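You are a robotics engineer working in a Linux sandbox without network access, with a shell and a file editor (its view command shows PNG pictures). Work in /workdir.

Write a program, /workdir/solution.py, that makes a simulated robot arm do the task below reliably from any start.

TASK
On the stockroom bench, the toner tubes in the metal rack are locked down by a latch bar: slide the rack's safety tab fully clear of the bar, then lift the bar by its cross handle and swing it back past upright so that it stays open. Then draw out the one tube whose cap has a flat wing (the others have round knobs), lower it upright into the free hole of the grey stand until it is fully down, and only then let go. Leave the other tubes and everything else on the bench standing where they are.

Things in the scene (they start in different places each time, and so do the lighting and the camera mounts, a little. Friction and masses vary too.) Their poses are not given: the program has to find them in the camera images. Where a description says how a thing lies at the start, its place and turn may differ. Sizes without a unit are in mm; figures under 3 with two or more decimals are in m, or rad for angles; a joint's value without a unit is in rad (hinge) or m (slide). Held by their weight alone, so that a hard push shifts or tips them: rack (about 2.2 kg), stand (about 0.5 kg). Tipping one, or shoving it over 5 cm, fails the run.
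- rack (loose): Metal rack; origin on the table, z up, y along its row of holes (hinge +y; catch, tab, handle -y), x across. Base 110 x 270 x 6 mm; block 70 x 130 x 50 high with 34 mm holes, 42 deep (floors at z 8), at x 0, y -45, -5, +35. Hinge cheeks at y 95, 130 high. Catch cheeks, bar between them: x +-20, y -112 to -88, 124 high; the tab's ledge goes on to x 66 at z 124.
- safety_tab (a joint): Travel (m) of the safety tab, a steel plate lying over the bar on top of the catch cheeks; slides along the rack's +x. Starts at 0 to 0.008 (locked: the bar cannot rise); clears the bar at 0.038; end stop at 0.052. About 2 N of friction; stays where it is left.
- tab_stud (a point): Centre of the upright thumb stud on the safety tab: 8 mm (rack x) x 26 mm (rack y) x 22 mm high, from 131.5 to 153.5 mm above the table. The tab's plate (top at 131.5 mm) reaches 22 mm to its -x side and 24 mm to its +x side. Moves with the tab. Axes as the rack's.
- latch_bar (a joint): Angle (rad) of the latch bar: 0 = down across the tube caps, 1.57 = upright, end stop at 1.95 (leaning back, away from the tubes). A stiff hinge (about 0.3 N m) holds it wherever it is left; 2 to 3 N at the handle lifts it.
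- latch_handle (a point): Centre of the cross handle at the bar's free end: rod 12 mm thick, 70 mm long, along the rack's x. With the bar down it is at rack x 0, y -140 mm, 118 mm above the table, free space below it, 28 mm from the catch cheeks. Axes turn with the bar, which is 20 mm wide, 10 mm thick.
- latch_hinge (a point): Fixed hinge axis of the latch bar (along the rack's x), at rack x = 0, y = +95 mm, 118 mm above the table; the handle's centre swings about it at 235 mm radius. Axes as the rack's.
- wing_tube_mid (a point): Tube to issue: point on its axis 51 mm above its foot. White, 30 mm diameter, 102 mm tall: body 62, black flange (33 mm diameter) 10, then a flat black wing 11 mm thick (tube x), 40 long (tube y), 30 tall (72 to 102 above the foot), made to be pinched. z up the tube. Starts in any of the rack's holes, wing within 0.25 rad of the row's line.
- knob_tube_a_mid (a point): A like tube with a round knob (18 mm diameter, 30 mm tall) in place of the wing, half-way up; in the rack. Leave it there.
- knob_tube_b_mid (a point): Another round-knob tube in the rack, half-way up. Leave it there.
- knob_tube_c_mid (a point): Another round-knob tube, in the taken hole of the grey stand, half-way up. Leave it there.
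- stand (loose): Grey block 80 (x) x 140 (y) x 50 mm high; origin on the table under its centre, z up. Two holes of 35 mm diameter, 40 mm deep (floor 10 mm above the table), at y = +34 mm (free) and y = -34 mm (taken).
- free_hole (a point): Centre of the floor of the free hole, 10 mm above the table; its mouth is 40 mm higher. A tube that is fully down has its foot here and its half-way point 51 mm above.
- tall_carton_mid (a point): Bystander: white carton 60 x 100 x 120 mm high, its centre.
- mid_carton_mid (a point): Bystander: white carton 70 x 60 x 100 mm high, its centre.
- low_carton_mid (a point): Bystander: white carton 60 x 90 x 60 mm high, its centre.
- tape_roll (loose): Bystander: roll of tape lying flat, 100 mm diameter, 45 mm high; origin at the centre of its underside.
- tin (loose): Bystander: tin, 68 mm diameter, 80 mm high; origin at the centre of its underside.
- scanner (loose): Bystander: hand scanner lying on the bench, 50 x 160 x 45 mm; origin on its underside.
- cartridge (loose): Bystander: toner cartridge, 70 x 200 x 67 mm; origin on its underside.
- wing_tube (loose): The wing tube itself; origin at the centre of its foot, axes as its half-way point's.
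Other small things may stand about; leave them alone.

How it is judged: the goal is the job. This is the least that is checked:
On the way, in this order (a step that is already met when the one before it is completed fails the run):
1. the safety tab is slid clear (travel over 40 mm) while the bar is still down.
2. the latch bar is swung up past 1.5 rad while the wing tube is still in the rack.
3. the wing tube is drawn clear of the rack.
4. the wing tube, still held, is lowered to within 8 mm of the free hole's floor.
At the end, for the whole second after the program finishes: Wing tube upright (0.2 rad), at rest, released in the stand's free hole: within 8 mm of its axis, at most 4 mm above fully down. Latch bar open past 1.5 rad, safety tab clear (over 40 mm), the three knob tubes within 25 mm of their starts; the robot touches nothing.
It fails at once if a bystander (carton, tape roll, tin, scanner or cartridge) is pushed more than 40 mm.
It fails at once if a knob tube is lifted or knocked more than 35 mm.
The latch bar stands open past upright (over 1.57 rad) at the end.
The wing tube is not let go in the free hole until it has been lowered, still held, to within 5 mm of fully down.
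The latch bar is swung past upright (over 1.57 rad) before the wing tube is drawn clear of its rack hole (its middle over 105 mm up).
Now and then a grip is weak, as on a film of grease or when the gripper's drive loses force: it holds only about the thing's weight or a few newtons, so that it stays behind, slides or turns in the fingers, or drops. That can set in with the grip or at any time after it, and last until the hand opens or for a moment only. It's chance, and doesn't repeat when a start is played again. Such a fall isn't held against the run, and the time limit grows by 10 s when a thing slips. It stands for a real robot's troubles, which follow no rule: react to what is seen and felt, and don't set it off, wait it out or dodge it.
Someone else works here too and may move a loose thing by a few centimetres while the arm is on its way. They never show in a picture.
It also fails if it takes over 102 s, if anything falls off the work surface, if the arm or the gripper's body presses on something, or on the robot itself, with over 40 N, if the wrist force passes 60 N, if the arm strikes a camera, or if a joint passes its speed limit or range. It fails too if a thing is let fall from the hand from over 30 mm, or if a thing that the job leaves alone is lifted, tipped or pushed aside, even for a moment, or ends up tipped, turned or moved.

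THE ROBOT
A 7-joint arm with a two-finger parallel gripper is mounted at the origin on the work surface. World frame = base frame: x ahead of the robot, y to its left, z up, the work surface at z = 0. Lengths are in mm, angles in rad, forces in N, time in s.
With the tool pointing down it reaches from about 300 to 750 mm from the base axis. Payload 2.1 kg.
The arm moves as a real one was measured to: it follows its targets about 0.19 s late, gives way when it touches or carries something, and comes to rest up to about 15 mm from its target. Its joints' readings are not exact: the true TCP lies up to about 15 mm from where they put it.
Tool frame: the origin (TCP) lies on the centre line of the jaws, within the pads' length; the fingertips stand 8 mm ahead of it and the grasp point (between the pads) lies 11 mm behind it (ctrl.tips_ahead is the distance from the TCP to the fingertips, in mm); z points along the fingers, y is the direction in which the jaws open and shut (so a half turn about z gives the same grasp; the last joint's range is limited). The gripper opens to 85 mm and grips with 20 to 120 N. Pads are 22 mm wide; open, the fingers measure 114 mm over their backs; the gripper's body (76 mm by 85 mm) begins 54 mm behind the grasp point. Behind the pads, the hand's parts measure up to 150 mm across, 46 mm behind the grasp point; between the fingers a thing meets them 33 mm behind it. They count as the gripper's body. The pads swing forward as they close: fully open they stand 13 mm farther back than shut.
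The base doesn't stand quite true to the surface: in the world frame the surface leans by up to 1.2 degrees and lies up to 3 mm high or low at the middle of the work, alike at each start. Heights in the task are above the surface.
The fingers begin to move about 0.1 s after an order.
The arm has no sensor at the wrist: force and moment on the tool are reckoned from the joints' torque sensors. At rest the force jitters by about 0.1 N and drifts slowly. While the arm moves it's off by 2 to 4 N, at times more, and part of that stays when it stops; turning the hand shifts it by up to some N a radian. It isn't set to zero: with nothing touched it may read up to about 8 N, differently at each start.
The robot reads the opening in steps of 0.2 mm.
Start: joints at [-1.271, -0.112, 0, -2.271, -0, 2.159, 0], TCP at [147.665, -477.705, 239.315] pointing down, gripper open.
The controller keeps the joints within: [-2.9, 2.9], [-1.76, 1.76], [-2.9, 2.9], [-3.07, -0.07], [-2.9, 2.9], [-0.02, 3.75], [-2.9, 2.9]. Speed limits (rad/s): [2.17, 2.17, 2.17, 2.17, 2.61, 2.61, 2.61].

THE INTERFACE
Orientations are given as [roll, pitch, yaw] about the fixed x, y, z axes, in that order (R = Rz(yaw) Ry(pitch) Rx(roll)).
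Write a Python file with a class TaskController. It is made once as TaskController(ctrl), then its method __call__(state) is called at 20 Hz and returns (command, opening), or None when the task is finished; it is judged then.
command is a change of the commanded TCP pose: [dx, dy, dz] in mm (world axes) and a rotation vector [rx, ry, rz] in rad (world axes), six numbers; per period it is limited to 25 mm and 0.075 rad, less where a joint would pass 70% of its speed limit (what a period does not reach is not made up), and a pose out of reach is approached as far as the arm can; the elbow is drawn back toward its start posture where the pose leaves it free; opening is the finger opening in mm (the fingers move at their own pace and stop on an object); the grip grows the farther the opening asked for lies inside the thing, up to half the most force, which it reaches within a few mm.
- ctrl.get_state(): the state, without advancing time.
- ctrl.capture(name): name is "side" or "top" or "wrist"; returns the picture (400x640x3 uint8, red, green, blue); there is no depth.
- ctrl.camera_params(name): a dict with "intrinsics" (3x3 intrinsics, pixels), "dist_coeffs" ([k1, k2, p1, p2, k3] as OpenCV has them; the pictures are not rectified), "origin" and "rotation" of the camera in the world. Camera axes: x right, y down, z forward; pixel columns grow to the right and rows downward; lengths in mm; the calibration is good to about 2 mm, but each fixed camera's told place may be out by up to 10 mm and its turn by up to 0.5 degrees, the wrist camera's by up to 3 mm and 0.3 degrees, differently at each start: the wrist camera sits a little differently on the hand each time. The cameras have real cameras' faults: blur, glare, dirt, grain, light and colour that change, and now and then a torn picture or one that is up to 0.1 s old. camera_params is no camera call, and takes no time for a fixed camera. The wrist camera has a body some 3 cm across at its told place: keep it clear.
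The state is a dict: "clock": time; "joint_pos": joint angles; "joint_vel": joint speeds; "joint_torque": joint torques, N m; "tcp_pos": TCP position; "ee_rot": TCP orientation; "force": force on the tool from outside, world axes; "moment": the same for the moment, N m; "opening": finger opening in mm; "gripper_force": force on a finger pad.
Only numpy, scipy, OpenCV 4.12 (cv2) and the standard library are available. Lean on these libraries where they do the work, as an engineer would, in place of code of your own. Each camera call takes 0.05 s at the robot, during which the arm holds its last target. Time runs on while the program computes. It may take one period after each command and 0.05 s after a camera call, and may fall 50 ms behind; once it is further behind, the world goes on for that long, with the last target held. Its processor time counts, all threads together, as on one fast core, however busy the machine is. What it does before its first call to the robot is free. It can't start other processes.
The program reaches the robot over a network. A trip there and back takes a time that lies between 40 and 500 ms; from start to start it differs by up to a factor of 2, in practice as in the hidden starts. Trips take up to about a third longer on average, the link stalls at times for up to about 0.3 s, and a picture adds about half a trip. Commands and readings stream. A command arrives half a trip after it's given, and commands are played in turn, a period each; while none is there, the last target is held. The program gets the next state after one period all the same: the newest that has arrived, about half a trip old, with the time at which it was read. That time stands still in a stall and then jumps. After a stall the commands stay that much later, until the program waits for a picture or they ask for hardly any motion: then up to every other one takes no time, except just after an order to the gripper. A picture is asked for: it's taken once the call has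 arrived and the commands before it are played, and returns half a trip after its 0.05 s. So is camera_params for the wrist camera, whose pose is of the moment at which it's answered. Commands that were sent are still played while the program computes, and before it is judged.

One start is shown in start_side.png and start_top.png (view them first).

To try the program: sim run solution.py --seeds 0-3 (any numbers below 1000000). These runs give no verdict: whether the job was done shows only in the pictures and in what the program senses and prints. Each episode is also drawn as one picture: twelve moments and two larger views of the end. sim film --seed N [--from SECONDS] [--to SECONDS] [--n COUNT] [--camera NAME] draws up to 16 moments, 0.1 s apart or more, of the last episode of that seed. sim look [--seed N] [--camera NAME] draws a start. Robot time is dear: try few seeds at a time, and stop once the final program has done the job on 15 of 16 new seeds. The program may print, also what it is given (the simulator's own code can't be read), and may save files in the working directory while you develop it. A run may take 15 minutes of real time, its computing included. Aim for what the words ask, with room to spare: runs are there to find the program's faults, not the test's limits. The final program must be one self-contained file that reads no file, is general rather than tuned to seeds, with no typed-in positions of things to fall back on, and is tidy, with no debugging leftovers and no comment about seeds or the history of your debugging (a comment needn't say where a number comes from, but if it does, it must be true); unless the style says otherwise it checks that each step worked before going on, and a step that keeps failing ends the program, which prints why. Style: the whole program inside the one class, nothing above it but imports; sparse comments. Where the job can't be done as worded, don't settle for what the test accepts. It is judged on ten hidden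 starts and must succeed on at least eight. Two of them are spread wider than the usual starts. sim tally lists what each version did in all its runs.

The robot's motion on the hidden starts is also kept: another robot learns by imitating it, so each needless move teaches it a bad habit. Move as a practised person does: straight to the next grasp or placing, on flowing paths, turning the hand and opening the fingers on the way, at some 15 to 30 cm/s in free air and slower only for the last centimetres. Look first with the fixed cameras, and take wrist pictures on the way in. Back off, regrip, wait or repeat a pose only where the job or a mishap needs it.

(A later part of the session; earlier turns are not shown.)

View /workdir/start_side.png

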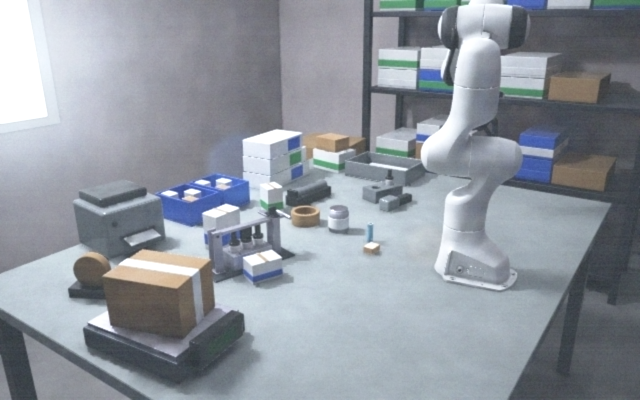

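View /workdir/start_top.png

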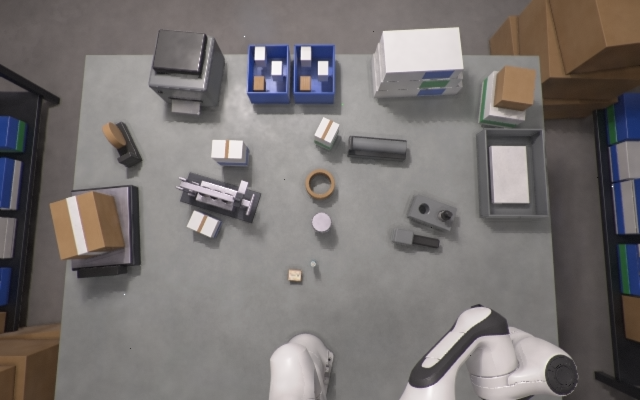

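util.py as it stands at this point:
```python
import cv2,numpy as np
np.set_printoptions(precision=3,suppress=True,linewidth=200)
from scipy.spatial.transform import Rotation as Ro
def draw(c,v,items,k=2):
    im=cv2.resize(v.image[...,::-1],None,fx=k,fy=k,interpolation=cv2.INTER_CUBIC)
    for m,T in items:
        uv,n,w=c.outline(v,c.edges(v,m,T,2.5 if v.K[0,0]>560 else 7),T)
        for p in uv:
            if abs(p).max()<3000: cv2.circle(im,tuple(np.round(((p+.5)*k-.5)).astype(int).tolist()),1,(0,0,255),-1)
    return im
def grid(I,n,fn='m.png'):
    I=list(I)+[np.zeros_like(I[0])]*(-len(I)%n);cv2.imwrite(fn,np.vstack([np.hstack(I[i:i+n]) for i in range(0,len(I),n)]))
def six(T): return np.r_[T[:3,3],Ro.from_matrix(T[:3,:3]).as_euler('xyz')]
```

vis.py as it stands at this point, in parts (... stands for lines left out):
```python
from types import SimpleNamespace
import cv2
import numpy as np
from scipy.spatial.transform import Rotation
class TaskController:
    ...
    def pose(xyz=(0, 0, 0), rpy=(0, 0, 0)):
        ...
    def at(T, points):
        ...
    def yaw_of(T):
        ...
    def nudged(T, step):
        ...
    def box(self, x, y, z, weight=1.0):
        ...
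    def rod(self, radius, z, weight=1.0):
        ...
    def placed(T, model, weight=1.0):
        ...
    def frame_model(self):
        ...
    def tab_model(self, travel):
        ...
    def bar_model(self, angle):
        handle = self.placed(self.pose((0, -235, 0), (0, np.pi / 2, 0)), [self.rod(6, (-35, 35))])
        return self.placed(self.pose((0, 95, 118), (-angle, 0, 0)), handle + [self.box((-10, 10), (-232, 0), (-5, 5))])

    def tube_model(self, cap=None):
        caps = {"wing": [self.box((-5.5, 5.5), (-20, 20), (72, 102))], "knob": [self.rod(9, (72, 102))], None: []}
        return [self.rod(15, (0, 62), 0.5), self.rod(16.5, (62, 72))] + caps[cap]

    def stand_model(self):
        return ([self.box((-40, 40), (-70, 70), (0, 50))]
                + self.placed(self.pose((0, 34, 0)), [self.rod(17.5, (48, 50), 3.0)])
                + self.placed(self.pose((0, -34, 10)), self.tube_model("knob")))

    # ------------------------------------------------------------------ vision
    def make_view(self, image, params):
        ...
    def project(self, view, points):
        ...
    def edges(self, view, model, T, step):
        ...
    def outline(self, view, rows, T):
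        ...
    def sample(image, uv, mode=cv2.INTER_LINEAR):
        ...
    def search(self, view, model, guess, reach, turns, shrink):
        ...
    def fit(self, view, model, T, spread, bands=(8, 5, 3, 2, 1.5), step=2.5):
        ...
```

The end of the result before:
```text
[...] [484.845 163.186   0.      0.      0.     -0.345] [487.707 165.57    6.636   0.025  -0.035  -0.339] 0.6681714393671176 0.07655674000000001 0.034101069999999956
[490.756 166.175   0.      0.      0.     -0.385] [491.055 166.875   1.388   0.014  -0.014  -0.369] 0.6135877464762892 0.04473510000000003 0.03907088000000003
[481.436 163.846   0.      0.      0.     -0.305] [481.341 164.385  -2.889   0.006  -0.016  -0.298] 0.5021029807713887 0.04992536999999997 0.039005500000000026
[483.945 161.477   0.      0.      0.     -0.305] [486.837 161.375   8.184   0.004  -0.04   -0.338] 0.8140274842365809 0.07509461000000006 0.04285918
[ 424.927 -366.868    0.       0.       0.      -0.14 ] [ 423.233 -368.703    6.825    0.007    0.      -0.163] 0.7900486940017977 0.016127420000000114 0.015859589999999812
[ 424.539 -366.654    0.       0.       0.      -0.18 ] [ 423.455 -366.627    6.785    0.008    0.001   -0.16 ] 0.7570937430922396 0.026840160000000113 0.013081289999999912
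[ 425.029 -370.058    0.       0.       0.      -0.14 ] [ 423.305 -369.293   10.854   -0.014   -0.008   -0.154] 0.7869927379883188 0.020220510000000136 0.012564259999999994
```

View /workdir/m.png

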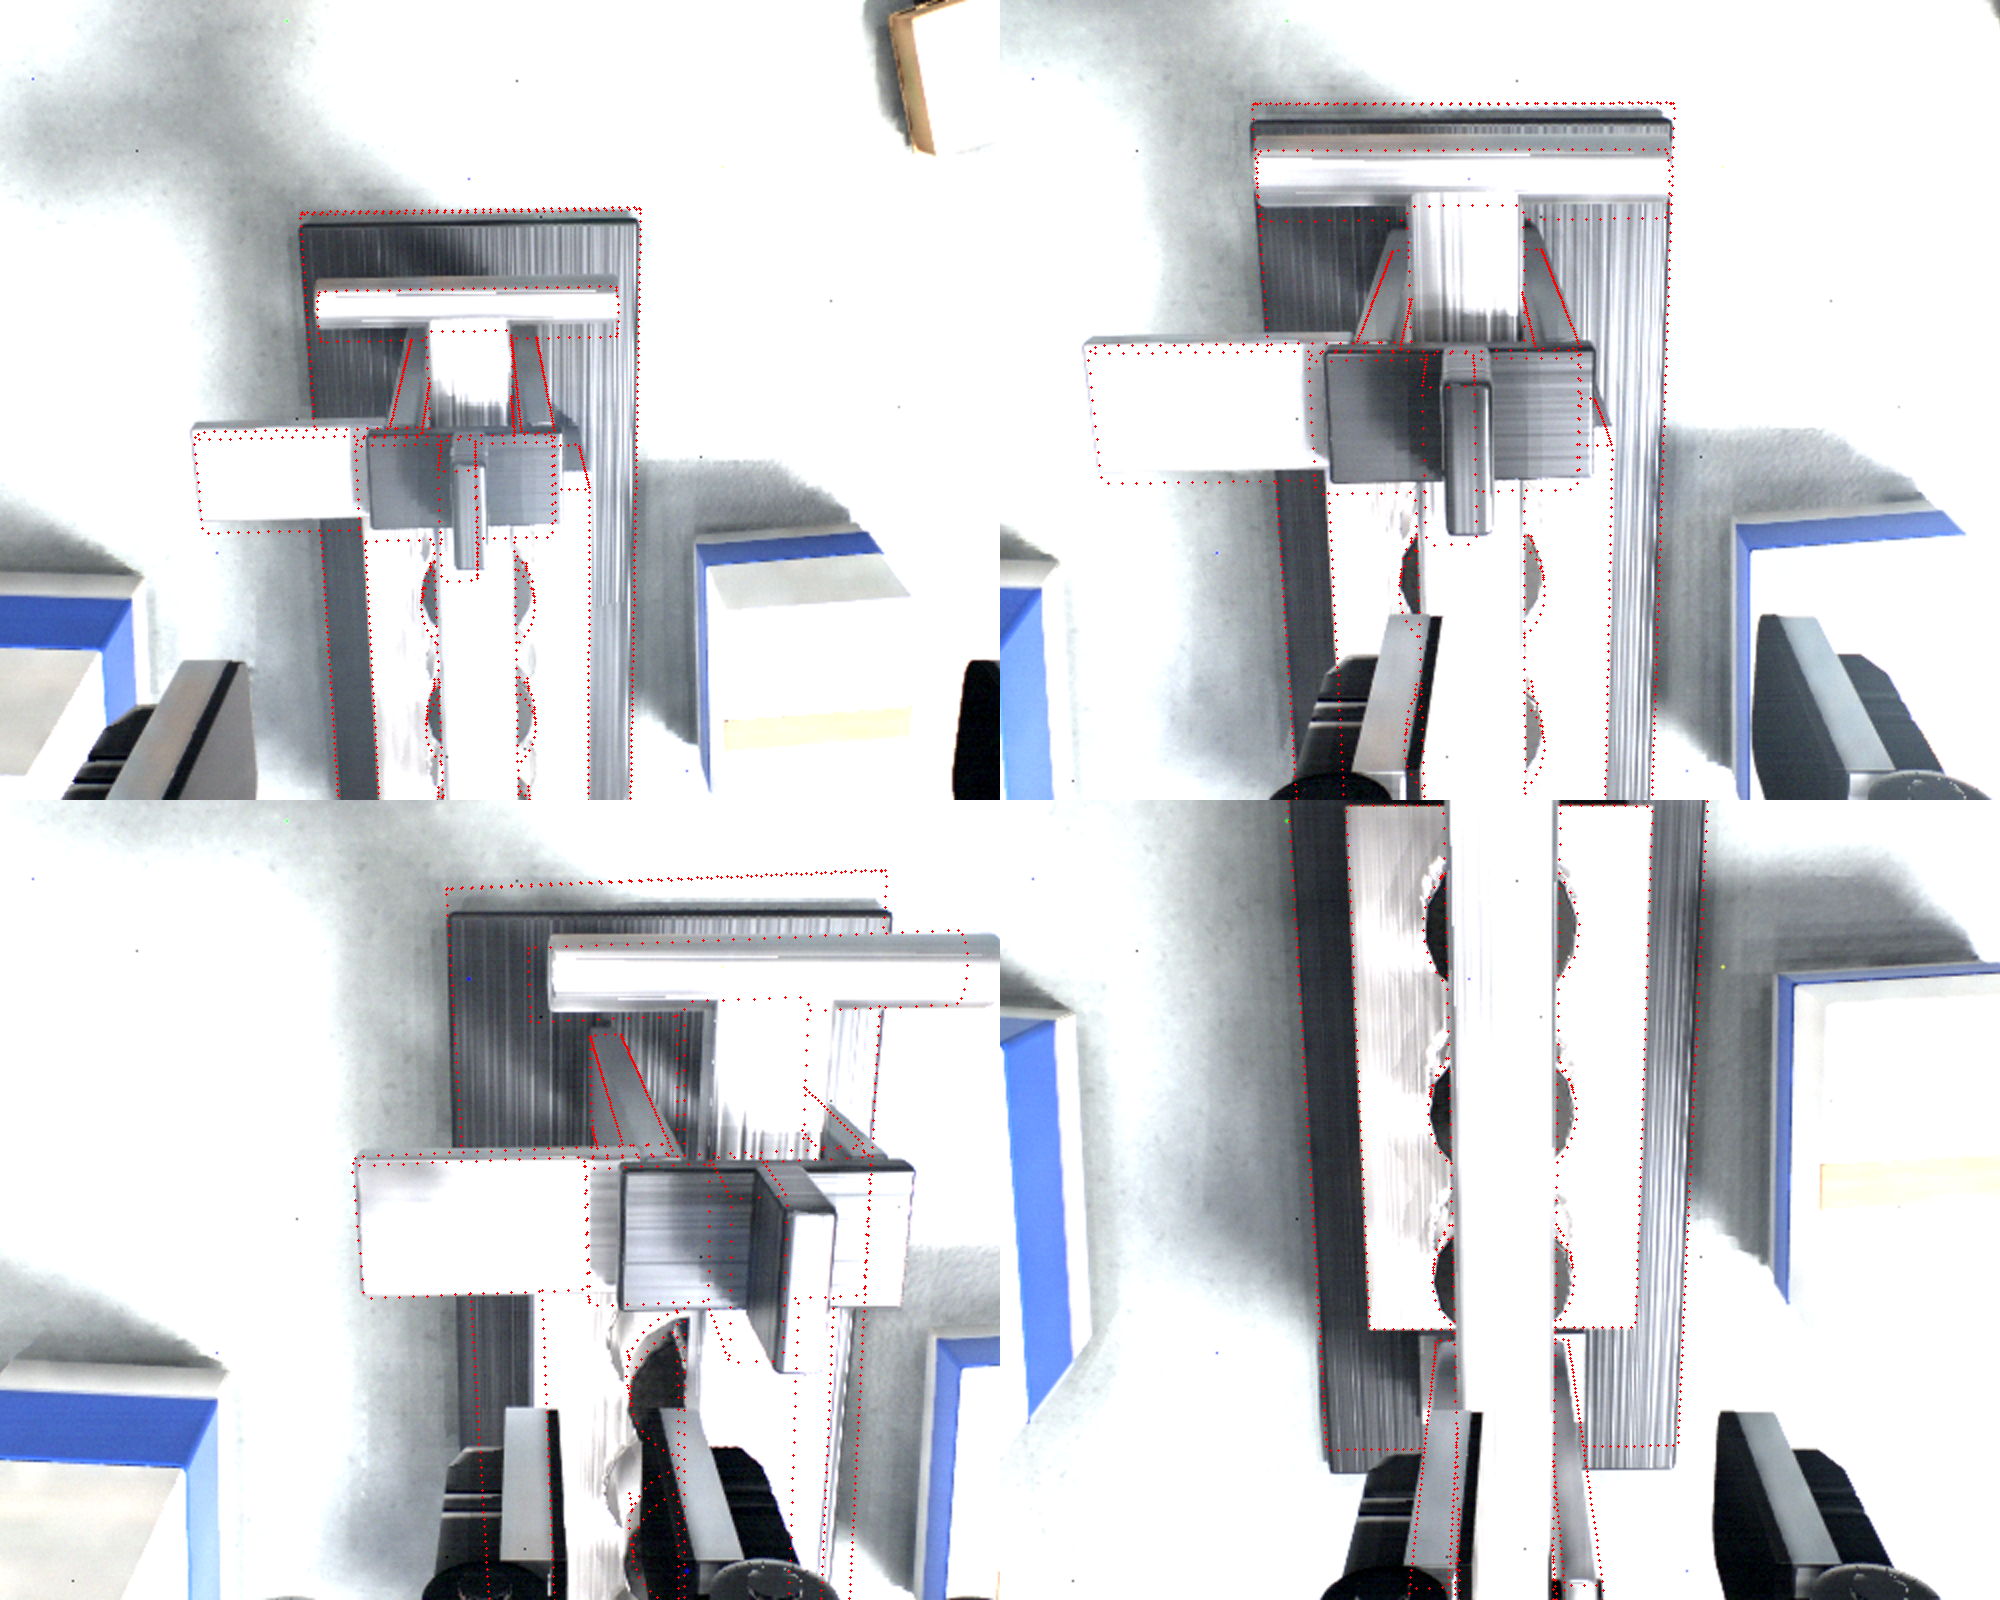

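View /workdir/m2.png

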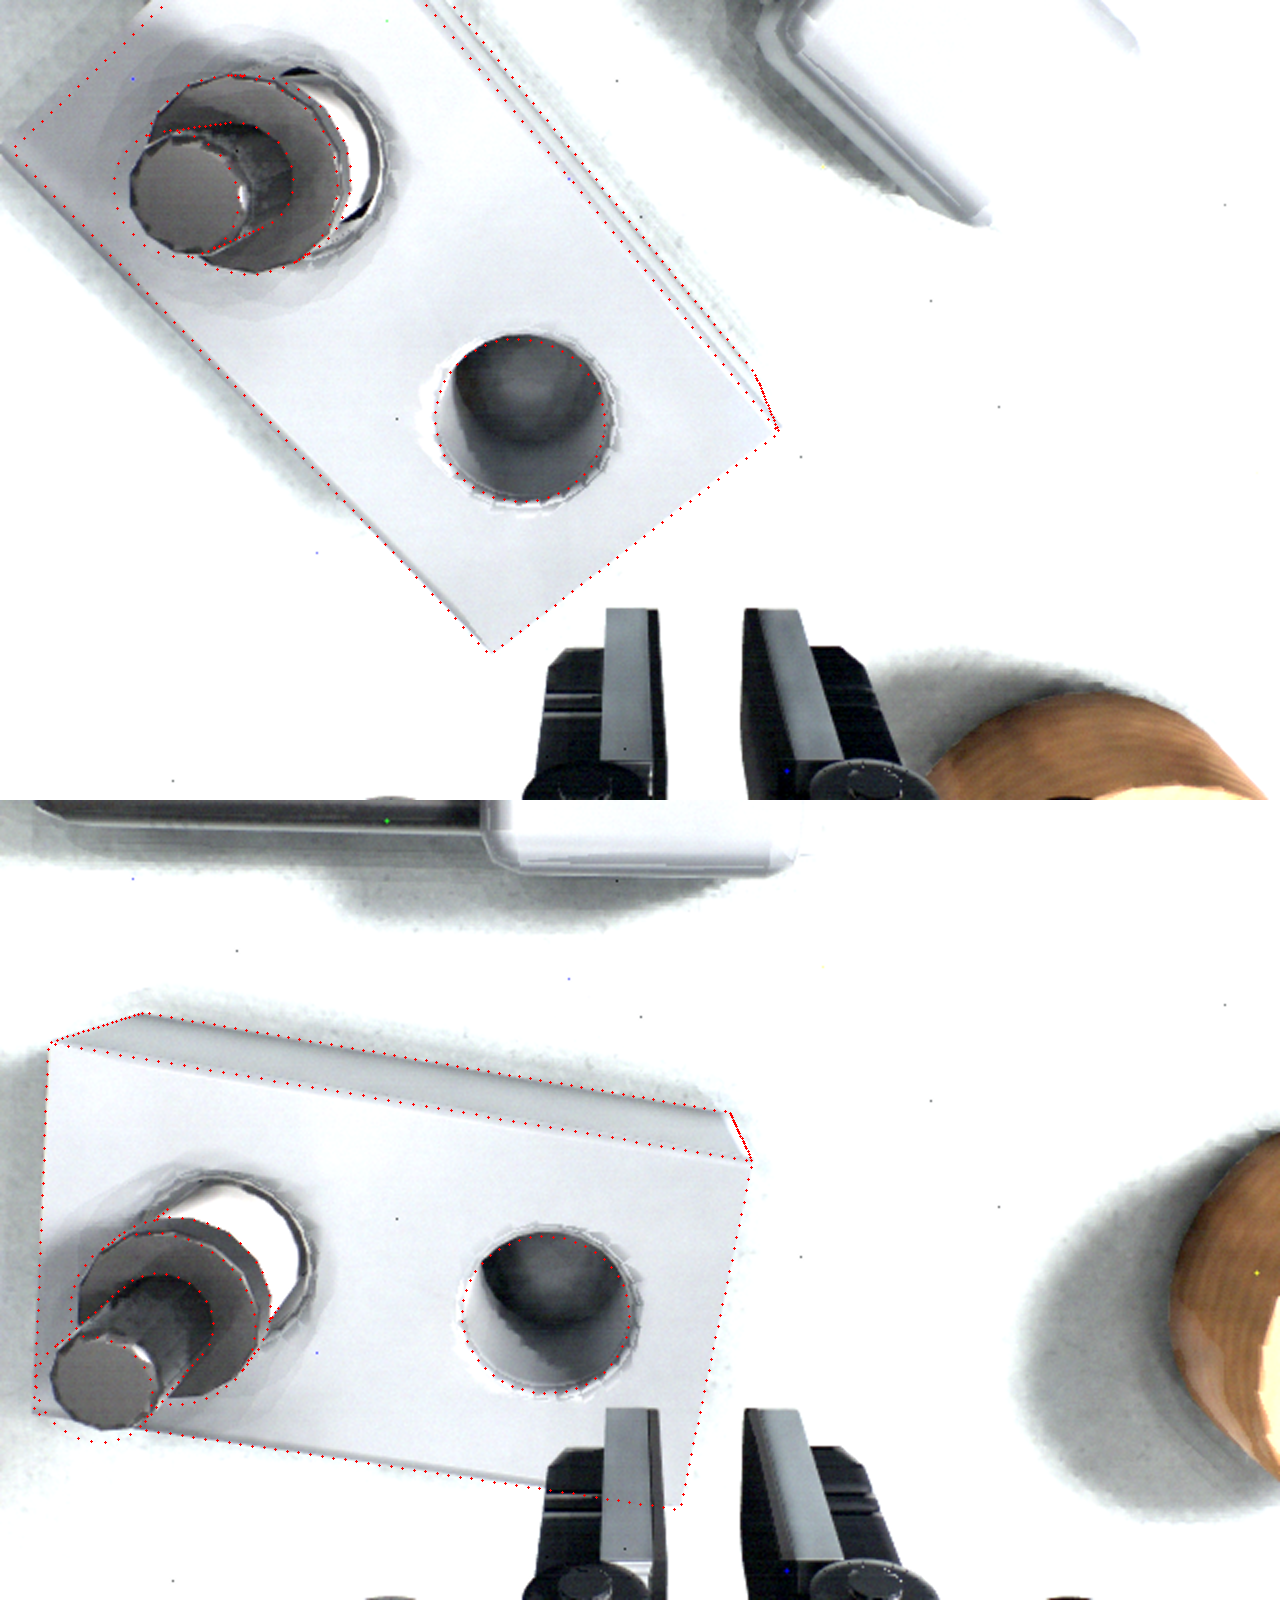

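```bash
cd /workdir; cat > t3.py <<'E'
import pickle,time
from util import *
from vis import TaskController
c=TaskController()
l,p=pickle.load(open('d/p1.pkl','rb'));I=[]
for b in (-145,-140):
  m=c.frame_model()+c.placed(np.eye(4),c.tab_model(0),.01)+c.bar_model(0)
  m[0]=c.box((-55,55),(b,b+270),(0,6))
  for y in(-45,-5,35):m+=c.placed(c.pose((0,y,8)),c.tube_model(),.3)
  I=[]
  for i in range(1,9):
    v=c.make_view(*p[i][:2]);t=time.process_time()
    M,G=(m,c.pose((487,161,7),(0.01,-0.035,-.339))) if i<6 else (c.stand_model(),c.pose((423,-367,7),(0,-0.0,-.16)))
    T,q=c.fit(v,M,G,(10,10,10,.04,.04,.1),(12,8,5,3,2,1.5));T,q=c.fit(v,M,T,(10,10,10,.04,.04,.1));print(b,six(T),q,c.at(T,(0,-100,140) if i<6 else (0,34,50)))
    I.append(draw(c,v,[(M,T)]))
grid([I[i][:,200:1000] for i in(1,2,3,4)],2)
E
OMP_NUM_THREADS=1 python3 t3.py
```

View /workdir/m.png

```text
-145 [487.868 160.994   8.603   0.032  -0.037  -0.336] 0.8829357010919967 [448.665  64.069 145.236]
-145 [486.558 162.225   7.692   0.019  -0.039  -0.336] 0.7699473299045633 [447.697  67.12  145.696]
-145 [486.501 165.239   9.436   0.037  -0.038  -0.336] 0.7859064197357933 [446.993  67.745 145.576]
-145 [486.659 164.678   8.259   0.037  -0.043  -0.336] 0.6998662499748177 [446.523  67.403 144.371]
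-145 [487.394 162.683   7.768   0.036  -0.039  -0.341] 0.8521209077131563 [447.357  65.484 143.964]
-145 [ 423.323 -368.38     6.576    0.013    0.001   -0.162] 0.7897567249763471 [ 428.731 -335.454   57.001]
-145 [ 422.81  -368.695   10.978   -0.024   -0.013   -0.156] 0.8002809368681739 [ 427.665 -333.857   60.158]
-145 [ 423.302 -369.538   10.846   -0.02    -0.01    -0.155] 0.7964842164957138 [ 428.221 -334.89    60.155]
-140 [486.388 155.849   5.838  -0.009  -0.039  -0.337] 0.9081764130454866 [448.544  64.423 146.583]
-140 [486.157 161.011   7.007   0.009  -0.039  -0.336] 0.8232535188095907 [447.738  67.237 146.041]
-140 [484.864 160.322   5.366  -0.004  -0.039  -0.335] 0.8329564206736005 [447.098  68.158 145.65 ]
-140 [485.948 161.475   5.247   0.009  -0.043  -0.338] 0.7016469890686232 [446.676  68.009 144.25 ]
-140 [486.679 161.057   8.024  -0.007  -0.038  -0.338] 0.844939670836409 [448.863  69.38  148.614]
-140 [ 423.323 -368.38     6.576    0.013    0.001   -0.162] 0.7897567249763471 [ 428.731 -335.454   57.001]
-140 [ 422.81  -368.695   10.978   -0.024   -0.013   -0.156] 0.8002809368681739 [ 427.665 -333.857   60.158]
-140 [ 423.302 -369.538   10.846   -0.02    -0.01    -0.155] 0.7964842164957138 [ 428.221 -334.89    60.155]
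```

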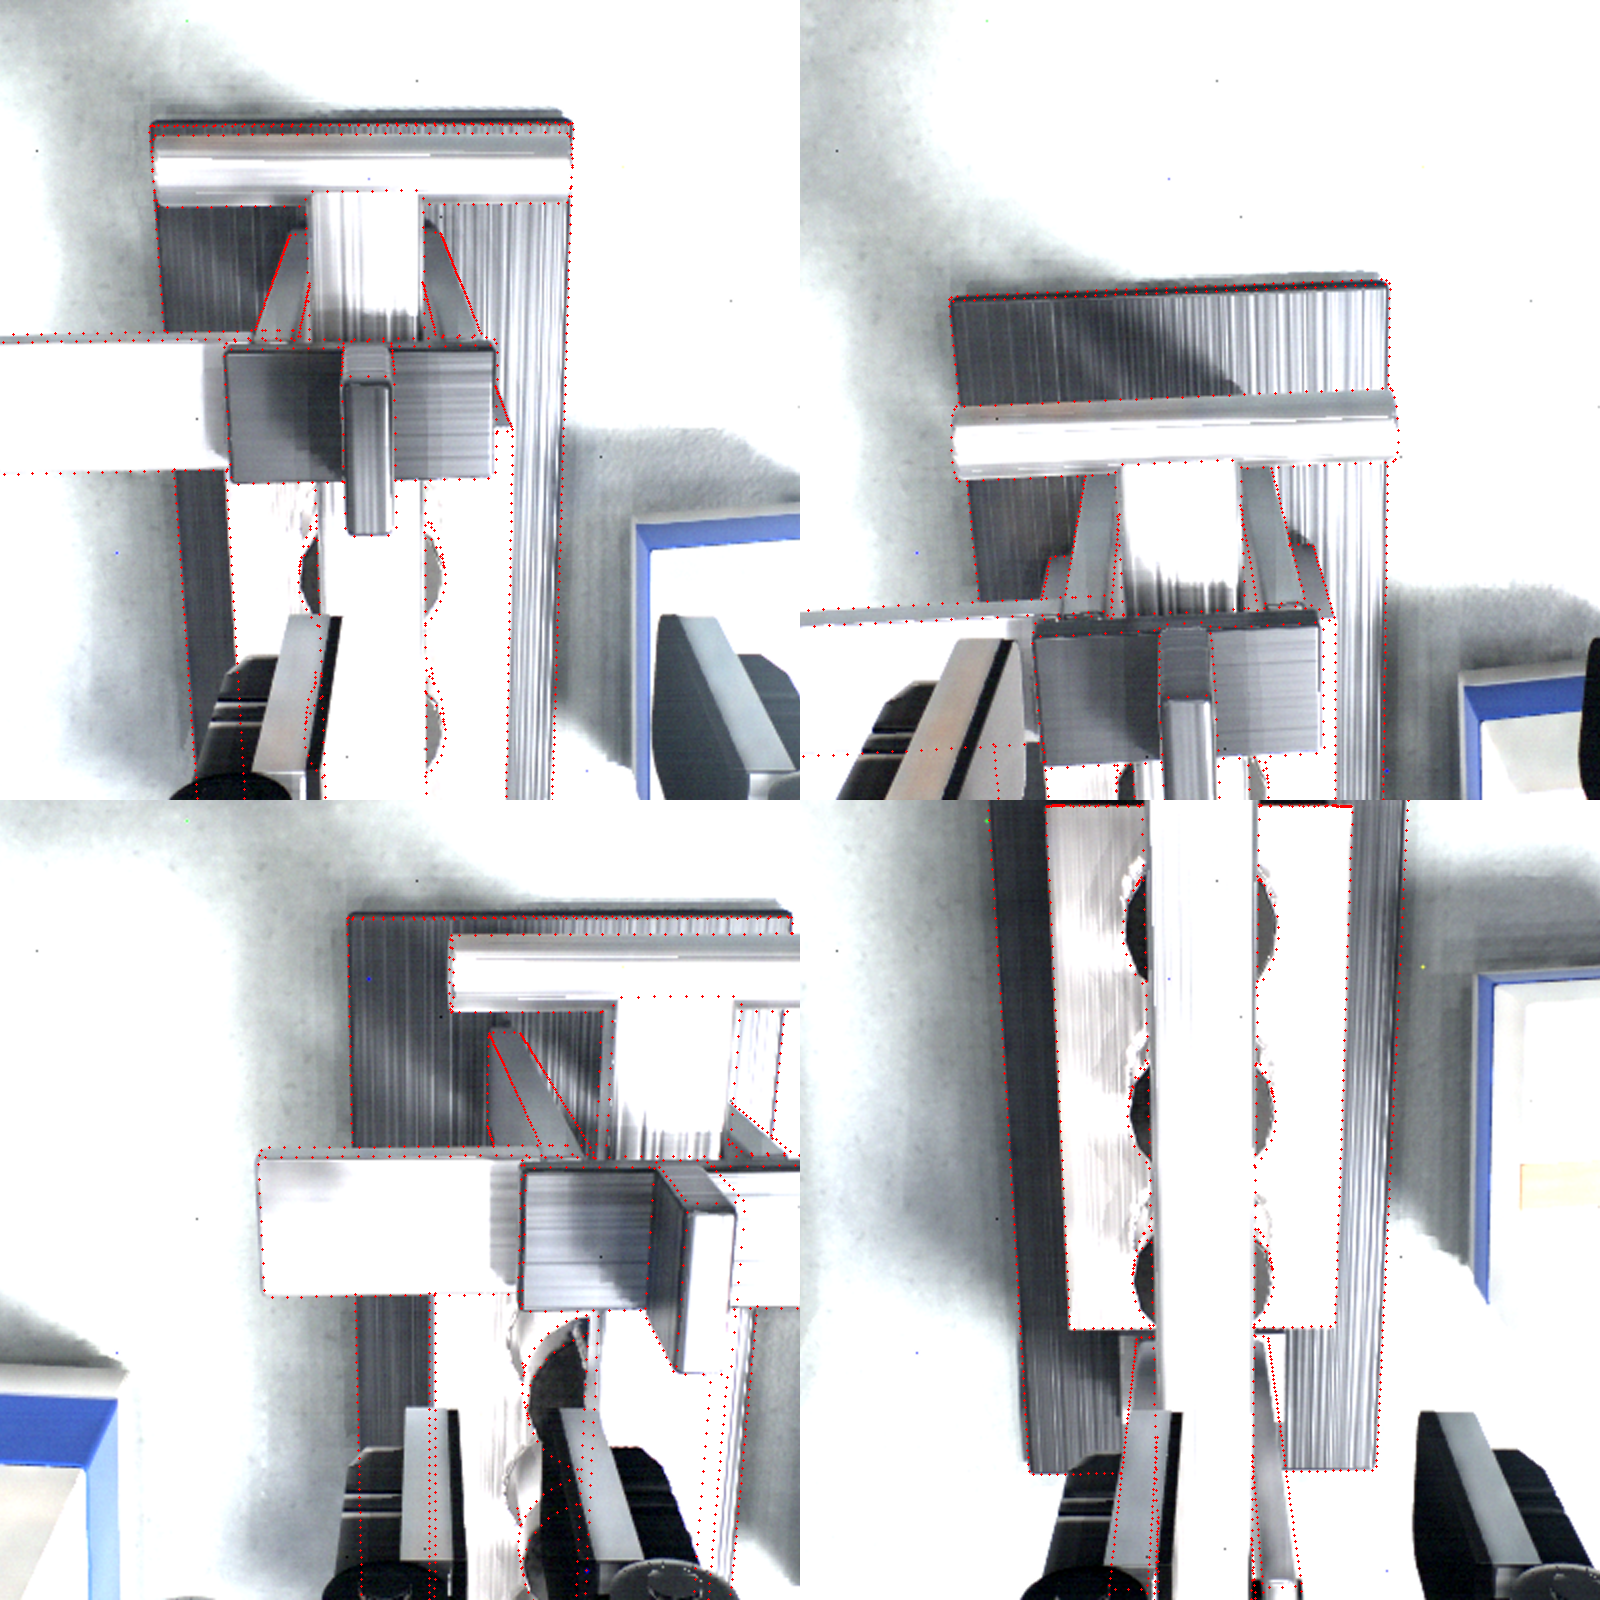

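```bash
cd /workdir; sed -i 's/(-150, 120)/(-140, 130)/' vis.py; python3 - <<'E'
s=open('vis.py').read()
s=s.replace('''    def stand_model(self):''','''    def rack_model(self, angle, travel):
        model = self.frame_model() + self.bar_model(angle) + self.placed(np.eye(4), self.tab_model(travel), 0)
        for y in (-45, -5, 35):
            model += self.placed(self.pose((0, y, 8)), self.tube_model(), 0.3)
        return model

    def stand_model(self):''')
s+='''
    def survey(self, view, model, shrink):
        """Find a thing anywhere in the arm's reach in a picture from above."""
        rough = []
        for y in (-270, 270):
            rough += self.search(view, model, self.pose((510, y, 0)), (240, 275), np.arange(-1, 1.01, 0.1), shrink)
        fits, tried = [], []
        for _, T in sorted(rough, key=lambda f: -f[0]):
            if len(tried) < 4 and all(np.linalg.norm(T[:2, 3] - p) > 20 for p in tried):
                tried.append(T[:2, 3])
                fits.append(self.search(view, model, T, 20, np.arange(-0.15, 0.16, 0.05), 1)[0])
        self.fits=sorted(fits, key=lambda f: -f[0])
        return max(fits, key=lambda f: f[0])
'''
open('vis.py','w').write(s)
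E
cat > t4.py <<'E'
import pickle,time,glob
from util import *
from vis import TaskController
cv2.setNumThreads(1)
c=TaskController()
P=pickle.load(open(sorted(glob.glob('d/p0*'))[0],'rb'))['top'][1];I=[]
for s in range(60):
    v=c.make_view(cv2.imread(f'tops/{s}.png')[...,::-1],P);o=[];it=[]
    for m,k in((c.rack_model(0,0),3),(c.stand_model(),2)):
        t=time.process_time();q,T=c.survey(v,m,k);o+=[six(T)[[0,1,5]],np.array([f[0] for f in c.fits[:2]]),round(time.process_time()-t,2)];it.append((m,T))
    print(s,*o);I.append(draw(c,v,it,2)[200:600,280:1000])
grid([cv2.resize(i,None,fx=.45,fy=.45,interpolation=cv2.INTER_AREA) for i in I],6)
E
OMP_NUM_THREADS=1 python3 t4.py
```

View /workdir/m.png

```text
0 [472.787 188.572  -0.35 ] [0.453 0.309] 0.25 [ 407.498 -341.769   -0.15 ] [0.475 0.285] 0.2
1 [486.317 130.826   0.3  ] [0.548 0.533] 0.24 [ 557.834 -222.166   -0.2  ] [0.52 0.34] 0.23
2 [554.018 259.821  -0.35 ] [0.53  0.529] 0.24 [ 451.912 -293.92    -0.1  ] [0.433 0.335] 0.19
3 [554.054  86.786  -0.   ] [0.562 0.287] 0.23 [ 639.836 -259.685    0.05 ] [0.51  0.322] 0.21
4 [550.714 158.036  -0.35 ] [0.556 0.255] 0.22 [ 465.617 -239.215   -0.3  ] [0.511 0.336] 0.21
5 [516.895 300.47   -0.15 ] [0.573 0.572] 0.21 [ 551.001 -276.833   -0.35 ] [0.53  0.335] 0.16
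6 [486.246 286.96   -0.1  ] [0.59  0.367] 0.19 [ 479.269 -317.834    0.25 ] [0.501 0.306] 0.16
7 [482.864 303.935  -0.25 ] [0.593 0.346] 0.22 [ 629.623 -232.453   -0.   ] [0.559 0.352] 0.21
8 [442.141 297.145   0.15 ] [0.587 0.575] 0.21 [ 404.093 -331.501    0.05 ] [0.521 0.339] 0.2
9 [625.347  90.169   0.2  ] [0.595 0.257] 0.25 [ 468.999 -218.705   -0.15 ] [0.496 0.305] 0.2
10 [608.356 246.214  -0.3  ] [0.494 0.376] 0.18 [ 561.319 -348.653   -0.35 ] [0.533 0.27 ] 0.13
11 [462.409  93.391  -0.35 ] [0.473 0.471] 0.17 [ 417.685 -201.665    0.05 ] [0.402 0.285] 0.15
12 [625.405 252.94   -0.25 ] [0.607 0.279] 0.18 [ 551.001 -242.659   -0.25 ] [0.556 0.369] 0.17
13 [621.964 154.64   -0.2  ] [0.503 0.243] 0.18 [ 496.497 -393.002    0.25 ] [0.447 0.346] 0.15
14 [669.428 130.929   0.2  ] [0.564 0.283] 0.17 [ 482.666 -297.334    0.3  ] [0.513 0.328] 0.16
15 [560.893 307.277  -0.35 ] [0.625 0.3  ] 0.19 [ 527.091 -242.666   -0.2  ] [0.458 0.338] 0.19
16 [489.643 225.924  -0.1  ] [0.591 0.335] 0.18 [ 489.5   -348.628   -0.1  ] [0.489 0.341] 0.16
17 [584.819  42.609  -0.15 ] [0.551 0.542] 0.19 [ 352.83  -334.906   -0.45 ] [0.411 0.39 ] 0.17
18 [618.535 242.893  -0.35 ] [0.554 0.417] 0.19 [ 451.867 -211.964    0.05 ] [0.52  0.327] 0.17
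19 [577.875 164.84   -0.35 ] [0.574 0.301] 0.18 [ 544.167 -184.553    0.1  ] [0.546 0.357] 0.16
20 [554.061 113.975  -0.   ] [0.549 0.501] 0.2 [ 489.5   -222.166   -0.15 ] [0.494 0.342] 0.16
21 [513.438 341.25   -0.3  ] [0.534 0.366] 0.19 [ 410.959 -375.963    0.3  ] [0.55  0.295] 0.17
22 [560.893 191.948   0.1  ] [0.473 0.366] 0.19 [ 496.333 -399.836    0.25 ] [0.497 0.332] 0.17
23 [506.626 239.464  -0.3  ] [0.591 0.255] 0.2 [ 448.499 -290.5      0.05 ] [0.503 0.329] 0.19
24 [615.166 113.941  -0.05 ] [0.601 0.42 ] 0.2 [ 547.685 -396.521   -0.15 ] [0.479 0.324] 0.19
25 [625.343  86.786  -0.1  ] [0.56  0.235] 0.2 [ 441.665 -232.371   -0.2  ] [0.505 0.338] 0.17
26 [584.633 175.01    0.1  ] [0.505 0.319] 0.2 [ 527.041 -167.498    0.3  ] [0.474 0.312] 0.18
27 [605.055 290.357  -0.15 ] [0.562 0.307] 0.2 [ 598.835 -358.835   -0.1  ] [0.529 0.406] 0.17
28 [493.004 232.647  -0.35 ] [0.606 0.357] 0.19 [ 499.709 -208.499   -0.45 ] [0.496 0.363] 0.18
29 [452.259 188.572  -0.15 ] [0.57 0.51] 0.2 [ 376.74  -311.001   -0.35 ] [0.491 0.299] 0.18
30 [490.05  113.793   0.05 ] [0.599 0.592] 0.21 [ 472.424 -273.425   -0.05 ] [0.518 0.329] 0.19
31 [604.992 161.421  -0.05 ] [0.582 0.289] 0.22 [ 533.904 -232.429   -0.4  ] [0.421 0.3  ] 0.19
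32 [499.821 297.129  -0.1  ] [0.385 0.372] 0.2 [ 619.335 -331.501   -0.4  ] [0.436 0.278] 0.19
33 [543.872 290.357  -0.2  ] [0.475 0.355] 0.2 [ 554.465 -317.834   -0.1  ] [0.53  0.291] 0.17
34 [462.719 208.929   0.05 ] [0.555 0.552] 0.21 [ 588.676 -352.002    0.25 ] [0.461 0.384] 0.19
35 [442.149 310.714   0.3  ] [0.583 0.31 ] 0.22 [ 530.5   -280.261   -0.35 ] [0.496 0.316] 0.19
36 [476.136 154.707  -0.1  ] [0.477 0.273] 0.21 [ 537.334 -177.71    -0.4  ] [0.482 0.32 ] 0.18
37 [516.839 134.34    0.15 ] [0.563 0.222] 0.22 [ 551.001 -252.921   -0.15 ] [0.478 0.313] 0.15
38 [513.319  66.429   0.05 ] [0.581 0.265] 0.17 [ 404.023 -218.691    0.2  ] [0.537 0.353] 0.16
39 [540.536 174.927  -0.15 ] [0.481 0.421] 0.17 [444.993 201.632  -0.1  ] [0.357 0.327] 0.17
40 [581.25  188.572  -0.3  ] [0.582 0.499] 0.23 [ 499.758 -290.5      0.2  ] [0.456 0.359] 0.2
41 [554.096 212.31    0.2  ] [0.546 0.206] 0.2 [ 465.573 -283.667   -0.35 ] [0.502 0.33 ] 0.21
42 [635.57  208.929   0.1  ] [0.503 0.324] 0.17 [ 588.62 -270.     -0.  ] [0.491 0.332] 0.15
43 [560.893 185.194   0.2  ] [0.517 0.425] 0.19 [ 520.221 -208.499    0.25 ] [0.579 0.389] 0.18
44 [550.714 270.      0.35 ] [0.484 0.334] 0.19 [ 386.96 -290.5    -0.  ] [0.508 0.268] 0.17
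45 [506.675  93.639   0.15 ] [0.559 0.33 ] 0.2 [ 520.181 -369.154   -0.4  ] [0.538 0.324] 0.17
46 [649.063 195.313   0.05 ] [0.506 0.368] 0.21 [ 499.785 -334.953   -0.05 ] [0.487 0.316] 0.18
47 [520.179 191.925  -0.3  ] [0.533 0.504] 0.2 [ 588.643 -304.167    0.3  ] [0.498 0.315] 0.17
48 [462.428 151.178   0.1  ] [0.561 0.5  ] 0.18 [ 605.716 -232.392    0.15 ] [0.455 0.31 ] 0.15
49 [425.184 297.148   0.1  ] [0.594 0.315] 0.21 [ 547.515 -348.654    0.2  ] [0.502 0.329] 0.18
50 [666.15  249.643   0.3  ] [0.551 0.24 ] 0.17 [ 667.17  -146.998   -0.45 ] [0.543 0.328] 0.17
51 [564.338 154.669  -0.25 ] [0.504 0.281] 0.21 [ 462.166 -297.334    0.05 ] [0.499 0.314] 0.19
52 [621.964 141.066  -0.35 ] [0.573 0.415] 0.2 [ 465.592 -276.833    0.2  ] [0.553 0.315] 0.19
53 [496.452 229.286   0.3  ] [0.544 0.339] 0.19 [ 585.168 -311.001   -0.15 ] [0.511 0.347] 0.2
54 [608.392 158.036   0.05 ] [0.543 0.259] 0.23 [ 578.335 -191.403   -0.2  ] [0.459 0.327] 0.19
55 [506.59  297.126  -0.2  ] [0.513 0.326] 0.24 [ 547.577 -249.5      0.35 ] [0.521 0.286] 0.19
56 [632.143 225.847   0.15 ] [0.532 0.506] 0.2 [ 667.243 -181.165   -0.15 ] [0.543 0.314] 0.18
57 [588.059 130.87   -0.1  ] [0.567 0.301] 0.2 [ 578.335 -352.002    0.05 ] [0.475 0.318] 0.17
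58 [567.718 113.968  -0.25 ] [0.583 0.354] 0.21 [ 568.001 -348.502   -0.05 ] [0.514 0.344] 0.16
59 [571.071 313.988  -0.1  ] [0.483 0.33 ] 0.19 [ 352.779 -283.667   -0.15 ] [0.461 0.311] 0.18
```

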